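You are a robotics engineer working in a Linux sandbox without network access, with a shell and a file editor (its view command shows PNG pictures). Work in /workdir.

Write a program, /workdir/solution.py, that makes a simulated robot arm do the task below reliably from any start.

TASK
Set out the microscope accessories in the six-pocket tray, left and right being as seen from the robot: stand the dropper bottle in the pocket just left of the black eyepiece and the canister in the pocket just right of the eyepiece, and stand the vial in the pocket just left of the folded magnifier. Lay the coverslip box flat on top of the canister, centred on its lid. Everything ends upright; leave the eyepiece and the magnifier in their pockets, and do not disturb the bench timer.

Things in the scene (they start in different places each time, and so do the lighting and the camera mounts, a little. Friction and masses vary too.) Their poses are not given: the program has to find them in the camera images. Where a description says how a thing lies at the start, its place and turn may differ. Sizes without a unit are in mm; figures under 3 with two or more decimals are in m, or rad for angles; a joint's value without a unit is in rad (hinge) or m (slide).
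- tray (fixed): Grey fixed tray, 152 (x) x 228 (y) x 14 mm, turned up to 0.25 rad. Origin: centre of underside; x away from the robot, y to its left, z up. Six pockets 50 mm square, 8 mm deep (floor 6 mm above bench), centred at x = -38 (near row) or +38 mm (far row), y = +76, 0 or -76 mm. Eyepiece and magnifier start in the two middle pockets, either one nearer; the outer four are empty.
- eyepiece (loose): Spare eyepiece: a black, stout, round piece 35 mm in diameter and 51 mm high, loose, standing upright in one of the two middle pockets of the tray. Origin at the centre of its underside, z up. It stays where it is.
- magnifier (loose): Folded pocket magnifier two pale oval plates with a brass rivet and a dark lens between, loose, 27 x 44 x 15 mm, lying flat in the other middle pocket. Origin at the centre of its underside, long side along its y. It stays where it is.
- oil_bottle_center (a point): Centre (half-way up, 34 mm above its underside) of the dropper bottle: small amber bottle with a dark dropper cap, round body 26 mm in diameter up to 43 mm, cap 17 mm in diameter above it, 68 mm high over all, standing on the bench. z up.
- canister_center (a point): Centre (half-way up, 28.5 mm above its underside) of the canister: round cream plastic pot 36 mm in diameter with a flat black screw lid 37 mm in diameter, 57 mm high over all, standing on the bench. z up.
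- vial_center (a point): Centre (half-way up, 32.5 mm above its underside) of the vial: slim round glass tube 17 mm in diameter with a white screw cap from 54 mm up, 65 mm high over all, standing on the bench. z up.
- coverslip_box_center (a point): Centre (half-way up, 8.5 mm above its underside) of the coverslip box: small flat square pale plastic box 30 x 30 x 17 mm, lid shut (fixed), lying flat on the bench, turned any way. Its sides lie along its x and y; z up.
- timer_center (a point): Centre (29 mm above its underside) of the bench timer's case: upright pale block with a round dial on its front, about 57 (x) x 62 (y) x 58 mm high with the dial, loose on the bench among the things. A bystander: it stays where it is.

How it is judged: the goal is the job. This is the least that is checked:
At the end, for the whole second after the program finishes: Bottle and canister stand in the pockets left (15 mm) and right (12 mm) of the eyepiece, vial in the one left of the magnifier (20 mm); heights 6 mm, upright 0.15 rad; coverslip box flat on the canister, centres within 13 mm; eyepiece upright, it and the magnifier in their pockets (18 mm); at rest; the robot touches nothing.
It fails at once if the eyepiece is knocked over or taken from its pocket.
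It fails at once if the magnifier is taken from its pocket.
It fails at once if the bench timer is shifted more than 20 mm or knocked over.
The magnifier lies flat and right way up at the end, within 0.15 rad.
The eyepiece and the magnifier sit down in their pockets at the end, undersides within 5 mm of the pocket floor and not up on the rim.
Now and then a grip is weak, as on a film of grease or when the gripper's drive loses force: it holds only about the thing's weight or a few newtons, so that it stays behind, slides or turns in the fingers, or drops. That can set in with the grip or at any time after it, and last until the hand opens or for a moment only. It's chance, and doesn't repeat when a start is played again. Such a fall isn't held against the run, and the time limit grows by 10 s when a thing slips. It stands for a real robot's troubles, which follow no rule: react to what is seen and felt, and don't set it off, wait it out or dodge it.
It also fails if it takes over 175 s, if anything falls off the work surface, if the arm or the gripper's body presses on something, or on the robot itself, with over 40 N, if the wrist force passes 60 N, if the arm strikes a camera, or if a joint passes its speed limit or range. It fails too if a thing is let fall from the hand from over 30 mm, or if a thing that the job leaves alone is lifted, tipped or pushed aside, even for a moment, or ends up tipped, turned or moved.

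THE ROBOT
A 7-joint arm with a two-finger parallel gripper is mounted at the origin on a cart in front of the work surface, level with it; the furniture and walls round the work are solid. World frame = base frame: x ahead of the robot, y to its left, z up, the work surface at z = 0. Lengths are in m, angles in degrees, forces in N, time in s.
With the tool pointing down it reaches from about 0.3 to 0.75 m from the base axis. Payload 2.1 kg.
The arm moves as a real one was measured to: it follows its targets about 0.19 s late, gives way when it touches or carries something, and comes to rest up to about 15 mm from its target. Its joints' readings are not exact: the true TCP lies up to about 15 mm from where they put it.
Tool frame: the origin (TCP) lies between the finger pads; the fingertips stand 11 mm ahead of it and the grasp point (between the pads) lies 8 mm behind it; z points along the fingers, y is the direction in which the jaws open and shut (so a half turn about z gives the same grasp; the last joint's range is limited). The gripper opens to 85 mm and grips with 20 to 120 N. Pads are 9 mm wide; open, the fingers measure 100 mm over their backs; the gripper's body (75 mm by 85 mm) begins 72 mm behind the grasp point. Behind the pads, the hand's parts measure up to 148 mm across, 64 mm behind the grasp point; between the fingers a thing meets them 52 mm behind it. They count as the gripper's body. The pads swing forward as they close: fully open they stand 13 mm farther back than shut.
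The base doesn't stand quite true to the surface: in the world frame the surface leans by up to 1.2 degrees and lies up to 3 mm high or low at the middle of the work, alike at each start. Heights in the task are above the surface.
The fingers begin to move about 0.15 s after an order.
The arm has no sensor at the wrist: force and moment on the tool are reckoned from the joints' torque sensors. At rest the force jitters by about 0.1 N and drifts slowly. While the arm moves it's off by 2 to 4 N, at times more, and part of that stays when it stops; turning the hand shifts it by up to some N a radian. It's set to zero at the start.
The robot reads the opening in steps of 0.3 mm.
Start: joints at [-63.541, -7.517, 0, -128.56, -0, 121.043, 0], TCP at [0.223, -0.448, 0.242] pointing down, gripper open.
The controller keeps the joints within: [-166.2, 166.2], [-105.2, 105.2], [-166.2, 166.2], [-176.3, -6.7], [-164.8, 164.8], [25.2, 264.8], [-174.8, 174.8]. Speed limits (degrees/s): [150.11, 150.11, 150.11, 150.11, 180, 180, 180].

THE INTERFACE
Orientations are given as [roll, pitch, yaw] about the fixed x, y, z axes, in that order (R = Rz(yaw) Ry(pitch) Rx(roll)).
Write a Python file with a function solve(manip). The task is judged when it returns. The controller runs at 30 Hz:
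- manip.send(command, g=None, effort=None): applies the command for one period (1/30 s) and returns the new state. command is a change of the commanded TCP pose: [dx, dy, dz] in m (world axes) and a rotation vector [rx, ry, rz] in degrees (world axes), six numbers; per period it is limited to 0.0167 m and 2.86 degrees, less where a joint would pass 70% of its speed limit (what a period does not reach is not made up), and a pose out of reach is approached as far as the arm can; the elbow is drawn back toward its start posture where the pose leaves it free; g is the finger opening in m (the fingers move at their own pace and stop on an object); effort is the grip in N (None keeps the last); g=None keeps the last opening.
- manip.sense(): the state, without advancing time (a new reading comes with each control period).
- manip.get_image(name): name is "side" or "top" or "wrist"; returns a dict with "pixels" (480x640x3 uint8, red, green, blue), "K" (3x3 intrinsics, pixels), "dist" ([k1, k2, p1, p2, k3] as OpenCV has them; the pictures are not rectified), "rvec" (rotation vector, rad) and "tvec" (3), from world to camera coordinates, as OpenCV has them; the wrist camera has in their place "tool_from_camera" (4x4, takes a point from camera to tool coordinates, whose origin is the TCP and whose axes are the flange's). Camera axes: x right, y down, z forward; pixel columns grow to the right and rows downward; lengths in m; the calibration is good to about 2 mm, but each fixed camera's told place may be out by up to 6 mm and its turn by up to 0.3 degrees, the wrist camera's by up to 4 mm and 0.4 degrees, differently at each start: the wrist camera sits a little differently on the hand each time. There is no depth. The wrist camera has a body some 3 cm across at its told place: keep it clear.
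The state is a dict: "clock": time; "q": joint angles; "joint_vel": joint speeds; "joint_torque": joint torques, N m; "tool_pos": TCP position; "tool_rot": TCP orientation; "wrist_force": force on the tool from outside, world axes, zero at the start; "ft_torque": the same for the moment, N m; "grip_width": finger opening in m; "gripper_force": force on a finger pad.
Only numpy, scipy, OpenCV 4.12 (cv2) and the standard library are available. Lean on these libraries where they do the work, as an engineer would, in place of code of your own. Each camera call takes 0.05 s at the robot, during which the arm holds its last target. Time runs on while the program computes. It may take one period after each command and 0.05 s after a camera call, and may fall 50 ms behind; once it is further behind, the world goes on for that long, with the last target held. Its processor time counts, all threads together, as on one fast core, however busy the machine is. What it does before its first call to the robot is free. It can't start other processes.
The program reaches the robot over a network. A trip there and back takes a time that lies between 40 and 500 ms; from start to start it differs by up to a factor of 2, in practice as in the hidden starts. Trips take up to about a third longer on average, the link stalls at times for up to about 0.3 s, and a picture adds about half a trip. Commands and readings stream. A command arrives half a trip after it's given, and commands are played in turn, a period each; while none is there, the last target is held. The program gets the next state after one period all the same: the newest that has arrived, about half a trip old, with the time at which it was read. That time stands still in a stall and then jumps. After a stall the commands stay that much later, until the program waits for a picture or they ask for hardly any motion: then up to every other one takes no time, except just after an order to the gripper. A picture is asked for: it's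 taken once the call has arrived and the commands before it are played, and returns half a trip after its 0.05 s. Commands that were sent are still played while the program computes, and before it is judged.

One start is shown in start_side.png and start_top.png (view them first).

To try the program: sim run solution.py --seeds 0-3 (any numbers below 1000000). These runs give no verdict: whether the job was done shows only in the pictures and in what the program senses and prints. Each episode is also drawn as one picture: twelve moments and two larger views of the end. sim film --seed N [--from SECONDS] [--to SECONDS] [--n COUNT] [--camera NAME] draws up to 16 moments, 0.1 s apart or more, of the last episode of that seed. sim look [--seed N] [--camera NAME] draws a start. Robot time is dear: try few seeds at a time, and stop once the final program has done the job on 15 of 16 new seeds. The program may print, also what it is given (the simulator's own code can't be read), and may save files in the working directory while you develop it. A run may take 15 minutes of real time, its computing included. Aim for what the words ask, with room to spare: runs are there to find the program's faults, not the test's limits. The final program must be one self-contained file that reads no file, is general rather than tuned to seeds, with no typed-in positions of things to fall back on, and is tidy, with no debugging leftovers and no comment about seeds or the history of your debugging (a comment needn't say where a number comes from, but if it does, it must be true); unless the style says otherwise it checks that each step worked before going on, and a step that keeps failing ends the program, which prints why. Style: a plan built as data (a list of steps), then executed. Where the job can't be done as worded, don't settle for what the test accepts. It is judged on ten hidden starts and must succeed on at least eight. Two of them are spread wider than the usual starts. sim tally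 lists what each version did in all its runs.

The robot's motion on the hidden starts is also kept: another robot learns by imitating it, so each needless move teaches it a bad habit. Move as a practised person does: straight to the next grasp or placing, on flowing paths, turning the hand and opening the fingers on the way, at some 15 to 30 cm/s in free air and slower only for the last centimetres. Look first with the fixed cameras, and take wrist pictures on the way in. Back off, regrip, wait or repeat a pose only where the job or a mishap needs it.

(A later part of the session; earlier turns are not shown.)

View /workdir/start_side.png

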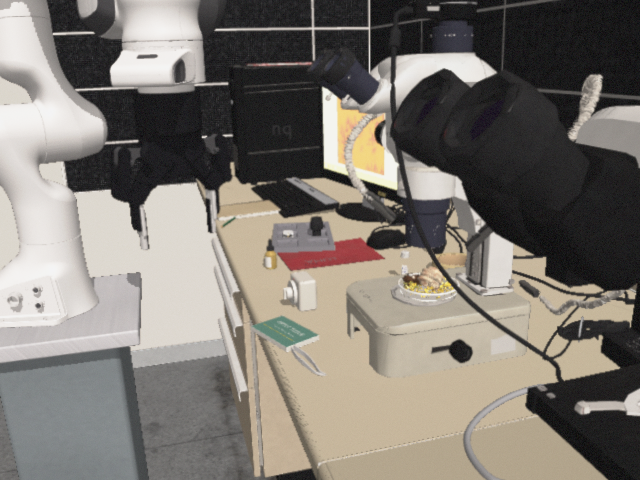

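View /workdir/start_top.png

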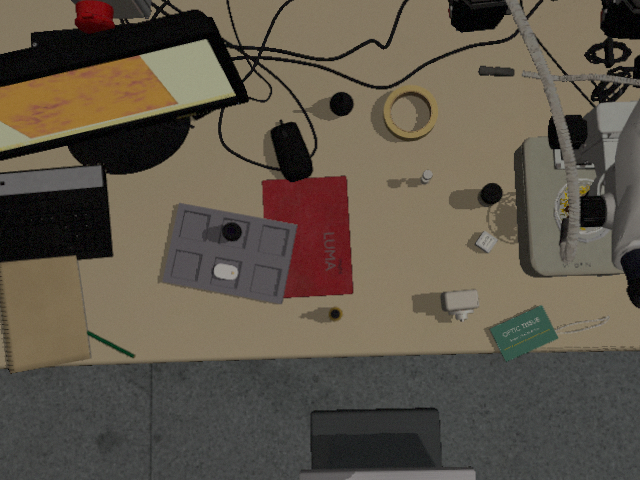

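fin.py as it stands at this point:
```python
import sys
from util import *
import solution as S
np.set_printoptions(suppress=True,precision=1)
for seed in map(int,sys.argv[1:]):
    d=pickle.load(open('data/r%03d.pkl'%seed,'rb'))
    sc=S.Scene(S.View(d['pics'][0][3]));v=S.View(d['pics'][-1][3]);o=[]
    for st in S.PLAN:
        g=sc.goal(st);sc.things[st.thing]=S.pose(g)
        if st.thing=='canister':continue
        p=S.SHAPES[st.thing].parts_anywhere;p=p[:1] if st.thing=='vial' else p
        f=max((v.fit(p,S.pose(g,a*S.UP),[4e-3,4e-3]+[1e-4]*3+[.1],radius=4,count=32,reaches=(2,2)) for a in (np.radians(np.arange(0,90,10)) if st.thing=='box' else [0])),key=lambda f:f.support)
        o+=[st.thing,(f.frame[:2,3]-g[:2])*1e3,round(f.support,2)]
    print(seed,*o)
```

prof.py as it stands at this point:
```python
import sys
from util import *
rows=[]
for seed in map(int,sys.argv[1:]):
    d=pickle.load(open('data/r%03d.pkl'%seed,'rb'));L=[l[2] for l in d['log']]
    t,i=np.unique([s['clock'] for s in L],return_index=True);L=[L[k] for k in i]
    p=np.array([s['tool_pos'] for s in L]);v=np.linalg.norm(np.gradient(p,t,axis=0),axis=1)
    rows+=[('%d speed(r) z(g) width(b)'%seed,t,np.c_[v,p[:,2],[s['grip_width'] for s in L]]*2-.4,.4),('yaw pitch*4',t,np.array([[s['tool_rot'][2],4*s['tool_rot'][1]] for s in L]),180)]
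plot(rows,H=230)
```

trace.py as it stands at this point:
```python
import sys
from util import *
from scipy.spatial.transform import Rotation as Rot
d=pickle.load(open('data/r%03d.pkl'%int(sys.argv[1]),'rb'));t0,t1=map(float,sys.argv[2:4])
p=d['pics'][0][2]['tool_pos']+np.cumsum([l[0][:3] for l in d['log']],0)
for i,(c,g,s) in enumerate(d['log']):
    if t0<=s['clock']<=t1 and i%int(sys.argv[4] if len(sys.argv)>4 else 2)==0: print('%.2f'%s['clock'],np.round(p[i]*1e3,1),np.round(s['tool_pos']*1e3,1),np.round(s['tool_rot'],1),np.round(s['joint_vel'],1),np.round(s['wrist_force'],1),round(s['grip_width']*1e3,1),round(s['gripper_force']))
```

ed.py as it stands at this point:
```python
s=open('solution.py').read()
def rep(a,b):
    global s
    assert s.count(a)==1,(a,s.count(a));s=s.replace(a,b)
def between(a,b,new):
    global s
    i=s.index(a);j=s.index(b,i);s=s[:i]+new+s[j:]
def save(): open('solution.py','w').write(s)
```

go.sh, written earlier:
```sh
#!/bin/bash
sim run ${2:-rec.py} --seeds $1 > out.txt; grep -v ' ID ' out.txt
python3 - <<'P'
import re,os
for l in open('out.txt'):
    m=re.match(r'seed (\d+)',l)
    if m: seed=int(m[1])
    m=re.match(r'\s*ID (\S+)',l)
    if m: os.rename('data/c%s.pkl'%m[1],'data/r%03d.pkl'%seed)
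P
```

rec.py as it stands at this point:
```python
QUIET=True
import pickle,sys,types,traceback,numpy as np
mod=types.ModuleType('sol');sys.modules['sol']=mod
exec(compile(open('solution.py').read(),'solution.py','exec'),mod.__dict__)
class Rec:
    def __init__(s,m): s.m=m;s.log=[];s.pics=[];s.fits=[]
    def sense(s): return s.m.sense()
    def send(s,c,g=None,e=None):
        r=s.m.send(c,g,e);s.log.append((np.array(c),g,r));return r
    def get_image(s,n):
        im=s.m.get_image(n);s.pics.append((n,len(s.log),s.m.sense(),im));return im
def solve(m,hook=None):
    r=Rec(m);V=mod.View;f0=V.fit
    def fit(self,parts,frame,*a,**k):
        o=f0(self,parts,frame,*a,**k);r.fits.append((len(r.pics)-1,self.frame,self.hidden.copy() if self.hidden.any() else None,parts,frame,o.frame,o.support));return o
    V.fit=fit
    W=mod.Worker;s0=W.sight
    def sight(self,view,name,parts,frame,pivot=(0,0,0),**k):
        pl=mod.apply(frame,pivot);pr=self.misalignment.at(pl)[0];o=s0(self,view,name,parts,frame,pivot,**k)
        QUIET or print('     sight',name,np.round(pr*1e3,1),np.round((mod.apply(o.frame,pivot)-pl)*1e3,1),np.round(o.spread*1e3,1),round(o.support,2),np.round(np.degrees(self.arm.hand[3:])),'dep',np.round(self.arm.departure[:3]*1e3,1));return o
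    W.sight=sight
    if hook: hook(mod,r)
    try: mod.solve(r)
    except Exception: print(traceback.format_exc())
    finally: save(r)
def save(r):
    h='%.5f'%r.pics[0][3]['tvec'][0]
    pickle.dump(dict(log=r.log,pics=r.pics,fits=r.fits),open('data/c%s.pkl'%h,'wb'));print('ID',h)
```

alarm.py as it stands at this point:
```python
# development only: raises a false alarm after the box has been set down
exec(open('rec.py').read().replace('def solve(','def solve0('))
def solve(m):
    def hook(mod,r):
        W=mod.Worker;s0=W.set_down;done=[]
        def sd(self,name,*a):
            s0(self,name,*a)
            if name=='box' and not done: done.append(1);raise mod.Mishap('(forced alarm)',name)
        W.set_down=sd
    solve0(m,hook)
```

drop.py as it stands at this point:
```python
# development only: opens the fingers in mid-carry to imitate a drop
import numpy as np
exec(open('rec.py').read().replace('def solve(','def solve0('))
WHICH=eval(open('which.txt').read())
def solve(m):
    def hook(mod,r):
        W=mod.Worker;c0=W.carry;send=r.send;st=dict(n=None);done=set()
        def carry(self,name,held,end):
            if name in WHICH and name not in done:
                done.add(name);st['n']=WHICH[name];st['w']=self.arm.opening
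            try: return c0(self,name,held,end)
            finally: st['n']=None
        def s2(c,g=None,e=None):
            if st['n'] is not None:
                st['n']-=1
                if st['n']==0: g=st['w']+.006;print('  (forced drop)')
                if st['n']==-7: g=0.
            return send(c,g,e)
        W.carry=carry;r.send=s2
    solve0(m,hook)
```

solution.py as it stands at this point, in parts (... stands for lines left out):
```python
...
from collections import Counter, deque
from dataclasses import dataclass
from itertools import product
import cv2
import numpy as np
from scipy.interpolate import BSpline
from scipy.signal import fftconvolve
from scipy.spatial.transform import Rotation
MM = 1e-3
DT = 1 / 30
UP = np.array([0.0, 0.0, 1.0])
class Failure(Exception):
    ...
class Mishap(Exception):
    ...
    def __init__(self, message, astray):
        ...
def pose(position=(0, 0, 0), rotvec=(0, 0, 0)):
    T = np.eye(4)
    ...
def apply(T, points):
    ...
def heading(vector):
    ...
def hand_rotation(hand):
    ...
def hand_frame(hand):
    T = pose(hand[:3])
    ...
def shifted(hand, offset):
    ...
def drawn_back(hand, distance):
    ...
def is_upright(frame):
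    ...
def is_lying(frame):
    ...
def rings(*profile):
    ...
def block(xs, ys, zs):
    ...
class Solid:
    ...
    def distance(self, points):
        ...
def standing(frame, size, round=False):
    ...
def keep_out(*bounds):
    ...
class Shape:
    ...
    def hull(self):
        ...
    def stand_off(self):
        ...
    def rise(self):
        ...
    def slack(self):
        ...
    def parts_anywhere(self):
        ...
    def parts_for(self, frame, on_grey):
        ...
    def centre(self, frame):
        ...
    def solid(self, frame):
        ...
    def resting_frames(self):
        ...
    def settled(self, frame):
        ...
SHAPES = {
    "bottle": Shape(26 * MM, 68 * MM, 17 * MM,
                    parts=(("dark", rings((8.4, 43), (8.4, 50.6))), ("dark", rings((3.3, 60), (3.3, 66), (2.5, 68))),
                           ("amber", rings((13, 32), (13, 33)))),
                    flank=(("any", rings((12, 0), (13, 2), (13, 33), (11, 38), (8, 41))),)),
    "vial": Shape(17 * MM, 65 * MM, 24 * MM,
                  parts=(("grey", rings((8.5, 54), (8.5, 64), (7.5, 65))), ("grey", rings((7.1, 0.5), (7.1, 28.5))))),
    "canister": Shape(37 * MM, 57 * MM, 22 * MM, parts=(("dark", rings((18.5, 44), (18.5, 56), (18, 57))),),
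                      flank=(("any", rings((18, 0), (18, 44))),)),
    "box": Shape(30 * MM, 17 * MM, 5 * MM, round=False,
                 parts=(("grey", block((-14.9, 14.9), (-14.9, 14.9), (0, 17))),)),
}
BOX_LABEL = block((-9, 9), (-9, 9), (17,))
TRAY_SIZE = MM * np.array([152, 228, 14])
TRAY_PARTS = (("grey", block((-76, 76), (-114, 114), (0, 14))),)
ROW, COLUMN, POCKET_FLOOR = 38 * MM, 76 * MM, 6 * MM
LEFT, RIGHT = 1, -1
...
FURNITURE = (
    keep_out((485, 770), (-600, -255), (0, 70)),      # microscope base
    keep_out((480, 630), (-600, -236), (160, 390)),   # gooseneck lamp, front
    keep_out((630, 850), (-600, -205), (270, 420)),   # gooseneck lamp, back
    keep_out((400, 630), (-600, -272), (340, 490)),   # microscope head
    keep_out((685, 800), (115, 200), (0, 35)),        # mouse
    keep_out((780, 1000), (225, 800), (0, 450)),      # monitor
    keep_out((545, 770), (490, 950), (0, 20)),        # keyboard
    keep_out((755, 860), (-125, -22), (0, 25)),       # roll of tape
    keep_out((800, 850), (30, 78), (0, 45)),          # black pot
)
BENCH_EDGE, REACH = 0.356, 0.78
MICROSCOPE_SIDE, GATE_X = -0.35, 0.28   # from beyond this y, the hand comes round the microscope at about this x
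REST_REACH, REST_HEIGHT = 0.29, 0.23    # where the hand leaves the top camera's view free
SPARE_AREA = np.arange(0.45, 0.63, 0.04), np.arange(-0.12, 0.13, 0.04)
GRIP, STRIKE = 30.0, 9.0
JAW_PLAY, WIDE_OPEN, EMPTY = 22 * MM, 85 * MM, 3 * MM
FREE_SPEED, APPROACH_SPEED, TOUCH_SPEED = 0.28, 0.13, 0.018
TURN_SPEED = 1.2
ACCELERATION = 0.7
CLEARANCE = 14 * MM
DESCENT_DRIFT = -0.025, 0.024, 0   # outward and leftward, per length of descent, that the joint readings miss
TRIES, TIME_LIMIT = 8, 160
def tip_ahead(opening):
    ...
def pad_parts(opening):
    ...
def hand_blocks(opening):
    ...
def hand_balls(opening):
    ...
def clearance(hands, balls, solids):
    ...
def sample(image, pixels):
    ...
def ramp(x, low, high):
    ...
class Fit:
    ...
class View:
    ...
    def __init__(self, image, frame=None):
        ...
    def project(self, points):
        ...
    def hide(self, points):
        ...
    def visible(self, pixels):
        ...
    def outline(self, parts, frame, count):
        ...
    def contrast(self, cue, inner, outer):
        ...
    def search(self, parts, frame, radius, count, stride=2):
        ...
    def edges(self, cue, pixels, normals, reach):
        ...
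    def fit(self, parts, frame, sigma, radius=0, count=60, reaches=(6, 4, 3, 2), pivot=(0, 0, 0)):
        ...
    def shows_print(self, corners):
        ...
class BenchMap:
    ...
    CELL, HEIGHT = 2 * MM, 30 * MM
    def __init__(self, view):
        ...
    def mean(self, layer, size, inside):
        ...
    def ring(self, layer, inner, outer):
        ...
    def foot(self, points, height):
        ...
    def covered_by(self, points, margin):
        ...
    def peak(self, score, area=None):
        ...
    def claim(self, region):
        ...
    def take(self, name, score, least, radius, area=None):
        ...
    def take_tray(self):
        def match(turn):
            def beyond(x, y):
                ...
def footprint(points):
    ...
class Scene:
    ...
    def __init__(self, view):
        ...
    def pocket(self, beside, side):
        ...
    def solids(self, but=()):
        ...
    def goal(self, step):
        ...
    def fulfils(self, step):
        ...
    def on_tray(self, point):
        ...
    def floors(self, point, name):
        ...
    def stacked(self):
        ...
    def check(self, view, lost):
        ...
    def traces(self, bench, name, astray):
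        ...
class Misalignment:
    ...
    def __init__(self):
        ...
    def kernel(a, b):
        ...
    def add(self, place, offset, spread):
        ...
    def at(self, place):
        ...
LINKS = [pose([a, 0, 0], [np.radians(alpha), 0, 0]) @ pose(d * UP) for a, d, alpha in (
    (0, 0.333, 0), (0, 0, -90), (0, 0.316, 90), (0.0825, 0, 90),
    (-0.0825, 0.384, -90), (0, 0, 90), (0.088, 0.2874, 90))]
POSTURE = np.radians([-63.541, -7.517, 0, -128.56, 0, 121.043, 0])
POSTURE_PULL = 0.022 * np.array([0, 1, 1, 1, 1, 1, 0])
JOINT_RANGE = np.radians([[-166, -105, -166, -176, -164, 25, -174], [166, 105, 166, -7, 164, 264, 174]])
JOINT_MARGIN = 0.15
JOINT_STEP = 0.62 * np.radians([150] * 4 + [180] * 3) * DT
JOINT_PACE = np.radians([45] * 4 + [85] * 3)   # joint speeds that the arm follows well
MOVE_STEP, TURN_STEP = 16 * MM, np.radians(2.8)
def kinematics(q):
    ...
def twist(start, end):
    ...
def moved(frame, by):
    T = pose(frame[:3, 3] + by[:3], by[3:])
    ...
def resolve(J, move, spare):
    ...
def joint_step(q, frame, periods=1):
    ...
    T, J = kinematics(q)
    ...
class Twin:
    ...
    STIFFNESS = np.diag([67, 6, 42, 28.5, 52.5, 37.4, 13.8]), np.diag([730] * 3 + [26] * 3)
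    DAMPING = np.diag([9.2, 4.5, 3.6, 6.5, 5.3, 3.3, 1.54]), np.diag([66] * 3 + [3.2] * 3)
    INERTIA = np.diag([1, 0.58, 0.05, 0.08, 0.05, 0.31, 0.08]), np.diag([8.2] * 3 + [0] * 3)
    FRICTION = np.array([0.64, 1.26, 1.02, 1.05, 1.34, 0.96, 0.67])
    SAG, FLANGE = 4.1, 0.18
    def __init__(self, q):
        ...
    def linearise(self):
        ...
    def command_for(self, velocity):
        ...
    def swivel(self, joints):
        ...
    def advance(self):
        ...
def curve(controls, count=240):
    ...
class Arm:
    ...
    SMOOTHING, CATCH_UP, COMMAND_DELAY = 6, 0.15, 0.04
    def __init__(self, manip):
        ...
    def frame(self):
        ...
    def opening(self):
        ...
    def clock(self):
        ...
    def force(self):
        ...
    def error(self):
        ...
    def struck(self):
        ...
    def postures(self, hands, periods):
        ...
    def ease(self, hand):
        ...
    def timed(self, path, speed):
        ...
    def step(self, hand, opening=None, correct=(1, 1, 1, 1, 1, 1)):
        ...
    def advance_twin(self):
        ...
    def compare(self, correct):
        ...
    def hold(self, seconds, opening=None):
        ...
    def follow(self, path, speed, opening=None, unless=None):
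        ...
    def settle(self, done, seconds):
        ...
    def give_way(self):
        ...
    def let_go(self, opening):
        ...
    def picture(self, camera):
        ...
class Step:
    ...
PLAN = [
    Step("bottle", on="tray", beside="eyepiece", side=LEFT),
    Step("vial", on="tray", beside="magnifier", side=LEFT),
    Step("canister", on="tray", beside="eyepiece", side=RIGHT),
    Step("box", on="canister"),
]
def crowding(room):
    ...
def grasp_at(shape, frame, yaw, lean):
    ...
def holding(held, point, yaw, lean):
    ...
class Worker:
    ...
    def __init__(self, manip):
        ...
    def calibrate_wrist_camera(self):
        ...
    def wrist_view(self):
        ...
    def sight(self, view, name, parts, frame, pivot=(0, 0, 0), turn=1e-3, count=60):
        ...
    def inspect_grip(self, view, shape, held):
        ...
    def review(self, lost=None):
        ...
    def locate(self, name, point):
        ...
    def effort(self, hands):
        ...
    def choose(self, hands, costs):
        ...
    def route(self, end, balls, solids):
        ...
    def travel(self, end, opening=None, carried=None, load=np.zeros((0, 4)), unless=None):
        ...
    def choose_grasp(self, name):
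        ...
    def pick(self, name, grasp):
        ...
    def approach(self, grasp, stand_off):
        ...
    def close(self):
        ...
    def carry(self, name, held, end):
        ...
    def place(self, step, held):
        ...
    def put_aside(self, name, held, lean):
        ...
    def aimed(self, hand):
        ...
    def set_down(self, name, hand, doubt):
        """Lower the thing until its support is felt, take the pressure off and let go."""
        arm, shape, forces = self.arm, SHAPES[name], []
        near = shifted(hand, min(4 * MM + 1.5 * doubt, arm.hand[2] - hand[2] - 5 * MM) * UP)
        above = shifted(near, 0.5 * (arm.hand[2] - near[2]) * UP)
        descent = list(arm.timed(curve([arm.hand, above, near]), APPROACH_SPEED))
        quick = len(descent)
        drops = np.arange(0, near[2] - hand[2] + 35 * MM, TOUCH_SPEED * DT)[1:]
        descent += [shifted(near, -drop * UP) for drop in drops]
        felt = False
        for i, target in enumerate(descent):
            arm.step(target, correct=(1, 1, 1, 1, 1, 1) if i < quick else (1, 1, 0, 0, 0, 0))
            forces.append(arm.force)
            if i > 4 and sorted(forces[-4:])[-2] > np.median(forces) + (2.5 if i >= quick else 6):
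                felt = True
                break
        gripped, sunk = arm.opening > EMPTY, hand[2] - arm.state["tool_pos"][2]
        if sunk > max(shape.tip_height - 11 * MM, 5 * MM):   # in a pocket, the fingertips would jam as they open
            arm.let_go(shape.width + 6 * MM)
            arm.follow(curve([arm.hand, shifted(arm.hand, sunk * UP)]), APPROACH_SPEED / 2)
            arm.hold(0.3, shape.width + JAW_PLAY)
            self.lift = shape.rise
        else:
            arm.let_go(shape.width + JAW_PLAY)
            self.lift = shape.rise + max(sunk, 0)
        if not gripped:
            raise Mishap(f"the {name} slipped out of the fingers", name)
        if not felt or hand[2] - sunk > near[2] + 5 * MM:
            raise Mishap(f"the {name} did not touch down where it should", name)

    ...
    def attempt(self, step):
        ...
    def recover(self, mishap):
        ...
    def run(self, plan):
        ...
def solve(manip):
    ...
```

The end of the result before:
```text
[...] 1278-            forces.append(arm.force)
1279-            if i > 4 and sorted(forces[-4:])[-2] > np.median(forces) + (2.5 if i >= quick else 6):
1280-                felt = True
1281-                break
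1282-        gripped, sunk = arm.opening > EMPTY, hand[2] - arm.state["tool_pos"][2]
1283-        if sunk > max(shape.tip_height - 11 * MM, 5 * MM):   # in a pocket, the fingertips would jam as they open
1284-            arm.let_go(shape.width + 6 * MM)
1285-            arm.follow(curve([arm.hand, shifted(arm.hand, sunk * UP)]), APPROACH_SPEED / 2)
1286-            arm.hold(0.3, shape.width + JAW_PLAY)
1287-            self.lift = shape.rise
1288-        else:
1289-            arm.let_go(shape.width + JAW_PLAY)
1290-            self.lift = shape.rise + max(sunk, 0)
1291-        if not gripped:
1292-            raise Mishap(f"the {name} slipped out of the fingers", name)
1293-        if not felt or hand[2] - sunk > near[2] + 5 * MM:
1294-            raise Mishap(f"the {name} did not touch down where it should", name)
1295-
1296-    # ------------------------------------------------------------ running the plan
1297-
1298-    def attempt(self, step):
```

```bash
cd /workdir && cat > sink.py <<'E'
# development only: loosens the grip at touchdown, so that the thing slides up between the fingers
import numpy as np
exec(open('rec.py').read().replace('def solve(','def solve0('))
def solve(m):
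    def hook(mod,r):
        W=mod.Worker;s0=W.set_down;send=r.send;st={}
        def sd(self,name,hand,doubt):
            st.update(z=hand[2]-.002,w=self.arm.opening+.002,a=self.arm)
            try: s0(self,name,hand,doubt)
            finally: st.clear()
        def s2(c,g=None,e=None):
            if st and st['a'].hand[2]<st['z']: g=g or st['w'];st.clear()
            return send(c,g,e)
        W.set_down=sd;r.send=s2
    solve0(m,hook)
E
./go.sh 100 sink.py; python3 fin.py 100; python3 prof.py 100;  python3 trace.py 100 11 15.5 4 | sed -E 's/\] \[([^]]*)\] \[([^]]*)\] \[[^]]*\]/] [\1] [\2]/'
```

```text
seed 100: ran (59.45 s, 1.72 s of it while the program computed)
  peaks (forces smoothed over 0.04 s; joint_speed as a share of its limit): {'wrist_N': 7.92, 'joint_speed': 0.46}
  printed:
     13.4 s: placed the bottle
     25.5 s: the vial did not touch down where it should
     33.1 s: found the vial upright
     45.8 s: placed the canister
     55.2 s: placed the box
    Done: the top camera shows everything in its place.
seed 100 drawn, picture: /workdir/pics/film_62_100.png
1 run
100 bottle [ 1.1 -0.4] 0.92 vial [-1.3 -0.8] 0.59 box [ 1.4 -1.3] 1.0
11.04 [559.2 406.3  38. ] [557.7 401.5  45.5] [-180.    -0.     0.9] [1.5 3.  1.7] 24.7 30
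11.18 [559.7 406.5  35.5] [557.4 401.6  42.3] [-180.    -0.     0.9] [2.  3.4 1.2] 24.7 30
11.31 [560.5 407.1  32.9] [557.4 401.6  39.5] [-180.    -0.     0.9] [2.  3.2 0.8] 24.7 30
11.44 [560.5 407.2  30.5] [557.6 401.7  37.8] [-180.    -0.1    0.9] [2.5 3.2 1.3] 26.8 0
11.58 [559.1 406.1  28.4] [557.9 401.7  36.5] [-179.9   -0.1    0.9] [2.7 3.4 1.4] 26.8 0
11.72 [558.4 405.5  26.1] [557.9 401.7  34.5] [-179.9   -0.1    0.9] [2.5 3.2 0.9] 26.8 0
11.84 [558.6 405.6  23.6] [557.9 401.7  32.1] [-179.9   -0.1    0.9] [2.3 3.4 0.7] 26.8 0
11.97 [559.1 406.   21.1] [557.8 401.7  29.7] [-179.9   -0.1    0.9] [2.3 3.  0.7] 26.8 0
12.12 [559.8 406.5  18.5] [557.7 401.7  27.4] [-179.9   -0.1    0.9] [2.1 2.4 0.6] 26.8 0
12.24 [560.6 407.2  15.9] [557.7 401.6  25.2] [-179.9   -0.1    0.9] [2.  2.2 0.8] 26.8 0
12.38 [561.6 407.9  13.2] [557.6 401.5  22.7] [-179.9   -0.1    0.9] [1.9 2.2 1.1] 26.8 0
12.51 [561.8 408.   10.7] [557.8 401.8  21.7] [-179.9   -0.2    0.9] [0.6 1.1 5.6] 26.8 2
12.63 [552.  400.7  27.6] [557.8 401.7  21.7] [-179.9   -0.2    0.9] [0.5 1.1 8. ] 26.8 4
12.78 [549.8 399.2  28.1] [557.8 401.7  21.6] [-179.9   -0.2    0.9] [0.1 0.8 7.5] 26.8 3
12.91 [549.5 399.   37.9] [557.9 401.7  21.7] [-179.9   -0.2    0.9] [2.3 2.5 1.5] 29.1 0
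13.04 [549.3 399.1  46.3] [557.5 401.6  21.9] [-179.9   -0.1    0.9] [1.8 2.3 0.9] 32.0 0
13.18 [550.4 399.7  44.2] [557.3 401.7  23.5] [-179.9   -0.1    0.9] [1.4 1.8 0.6] 32.0 0
13.31 [553.5 401.9  43.9] [557.3 401.8  28.6] [-179.9   -0.1    0.9] [1.  2.1 0.1] 32.0 0
13.44 [552.4 401.1  47.2] [557.7 402.1  36.7] [-179.9   -0.1    0.9] [0.7 1.6 1.2] 32.0 0
13.57 [551.2 400.4  59.2] [558.2 402.4  39.9] [-179.8   -0.2    0.9] [0.8 2.2 1. ] 44.1 0
13.72 [551.5 401.2  84.1] [558.1 402.2  39.7] [-179.9   -0.2    0.9] [0.8 2.2 0.5] 47.9 0
13.84 [552.7 402.6 105.8] [557.7 401.7  40.3] [-180.    -0.1    0.9] [ 1.4  2.1 -0.1] 47.9 0
13.97 [553.7 389.8 115.1] [556.9 401.2  48.1] [179.9   0.1   0.8] [ 1.3  2.3 -0.8] 47.9 0
14.09 [556.5 357.4 124.9] [557.  401.3  65.7] [179.9   0.1   0.8] [ 2.6  2.5 -0.5] 47.9 0
14.24 [567.4 326.8 124.4] [558.4 401.8  94.9] [-179.9   -0.     0.8] [0.7 2.9 1.4] 47.9 0
14.38 [576.3 295.1 125.3] [560.8 394.8 111.8] [-180.    -0.2    0.9] [0.7 2.3 1. ] 47.9 0
14.52 [586.8 260.6 125.4] [564.3 377.7 118.6] [179.9  -0.1   1. ] [0.7 3.6 1.6] 47.9 0
14.64 [597.5 225.7 125.2] [571.4 349.9 119.6] [179.9  -0.1   1.1] [1.3 3.2 0.4] 47.9 0
14.78 [607.9 190.6 125. ] [581.2 313.2 119.3] [180.  -0.   1.] [1.1 3.4 0.3] 47.9 0
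14.92 [618.4 155.4 124.6] [591.5 274.1 119.6] [180.   0.   1.] [0.6 2.  0.6] 47.9 0
15.05 [635.6 121.3 120.4] [600.8 238.4 119.9] [-180.    0.    1.] [0.8 3.5 0.4] 47.9 0
15.18 [645.4  85.2 120.2] [609.3 205.2 120.1] [-180.     0.     1.1] [ 2.   2.7 -0.3] 47.9 0
15.32 [656.   49.3 119.7] [618.9 167.4 120.1] [-180.     0.     1.1] [1.3 3.3 0.4] 39.1 0
15.44 [666.7  13.3 119.3] [627.3 133.9 120.2] [180.    0.    1.2] [1.9 3.2 0.9] 39.1 0
```

```bash
cd /workdir && cat > e.py <<'E'
from ed import *
rep("near[2] - hand[2] + 35 * MM","near[2] - hand[2] + 42 * MM")
save()
E
python3 e.py; cat > drop2.py <<'E'
# development only: opens the fingers at some distance before the end of a carry to imitate a drop
import numpy as np
exec(open('rec.py').read().replace('def solve(','def solve0('))
WHICH=eval(open('which.txt').read())
def solve(m):
    def hook(mod,r):
        W=mod.Worker;c0=W.carry;send=r.send;st={};done=set()
        def carry(self,name,held,end):
            if name in WHICH and name not in done: done.add(name);st.update(n=None,w=self.arm.opening,a=self.arm,e=end,d=WHICH[name]*1e-3)
            return c0(self,name,held,end)
        def s2(c,g=None,e=None):
            if st:
                if st['n'] is None:
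                    if np.linalg.norm((st['a'].hand-st['e'])[:2])<st['d']: st['n']=0;g=st['w']+.006;print('  (forced drop)')
                else:
                    st['n']+=1
                    if st['n']==8: g=0.;st.clear()
            return send(c,g,e)
        W.carry=carry;r.send=s2
    solve0(m,hook)
E
echo "{'bottle':45,'vial':40,'canister':60,'box':45}" > which.txt; ./go.sh 102-103 drop2.py
```

```text
seed 102: ran (70.24 s, 2.23 s of it while the program computed)
  peaks (forces smoothed over 0.04 s; joint_speed as a share of its limit): {'wrist_N': 5.57, 'joint_speed': 0.48}
  printed:
      (forced drop)
      9.4 s: the bottle slipped out of the fingers
     16.6 s: found the bottle fallen over
     26.1 s: put the fallen bottle down in the open
     36.5 s: placed the bottle
      (forced drop)
     44.1 s: the vial slipped out of the fingers
     50.8 s: found the vial upright
      (forced drop)
     59.2 s: the canister slipped out of the fingers
    Stopped: the canister is nowhere to be found.
seed 103: ran (18.99 s, 1.5 s of it while the program computed)
  peaks (forces smoothed over 0.04 s; joint_speed as a share of its limit): {'wrist_N': 4.24, 'joint_speed': 0.32}
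  printed:
      (forced drop)
      8.7 s: the bottle slipped out of the fingers
    Stopped: the bottle is nowhere to be found.
seed 102 drawn, picture: /workdir/pics/film_64_102.png
seed 103 drawn, picture: /workdir/pics/film_64_103.png
2 run
```

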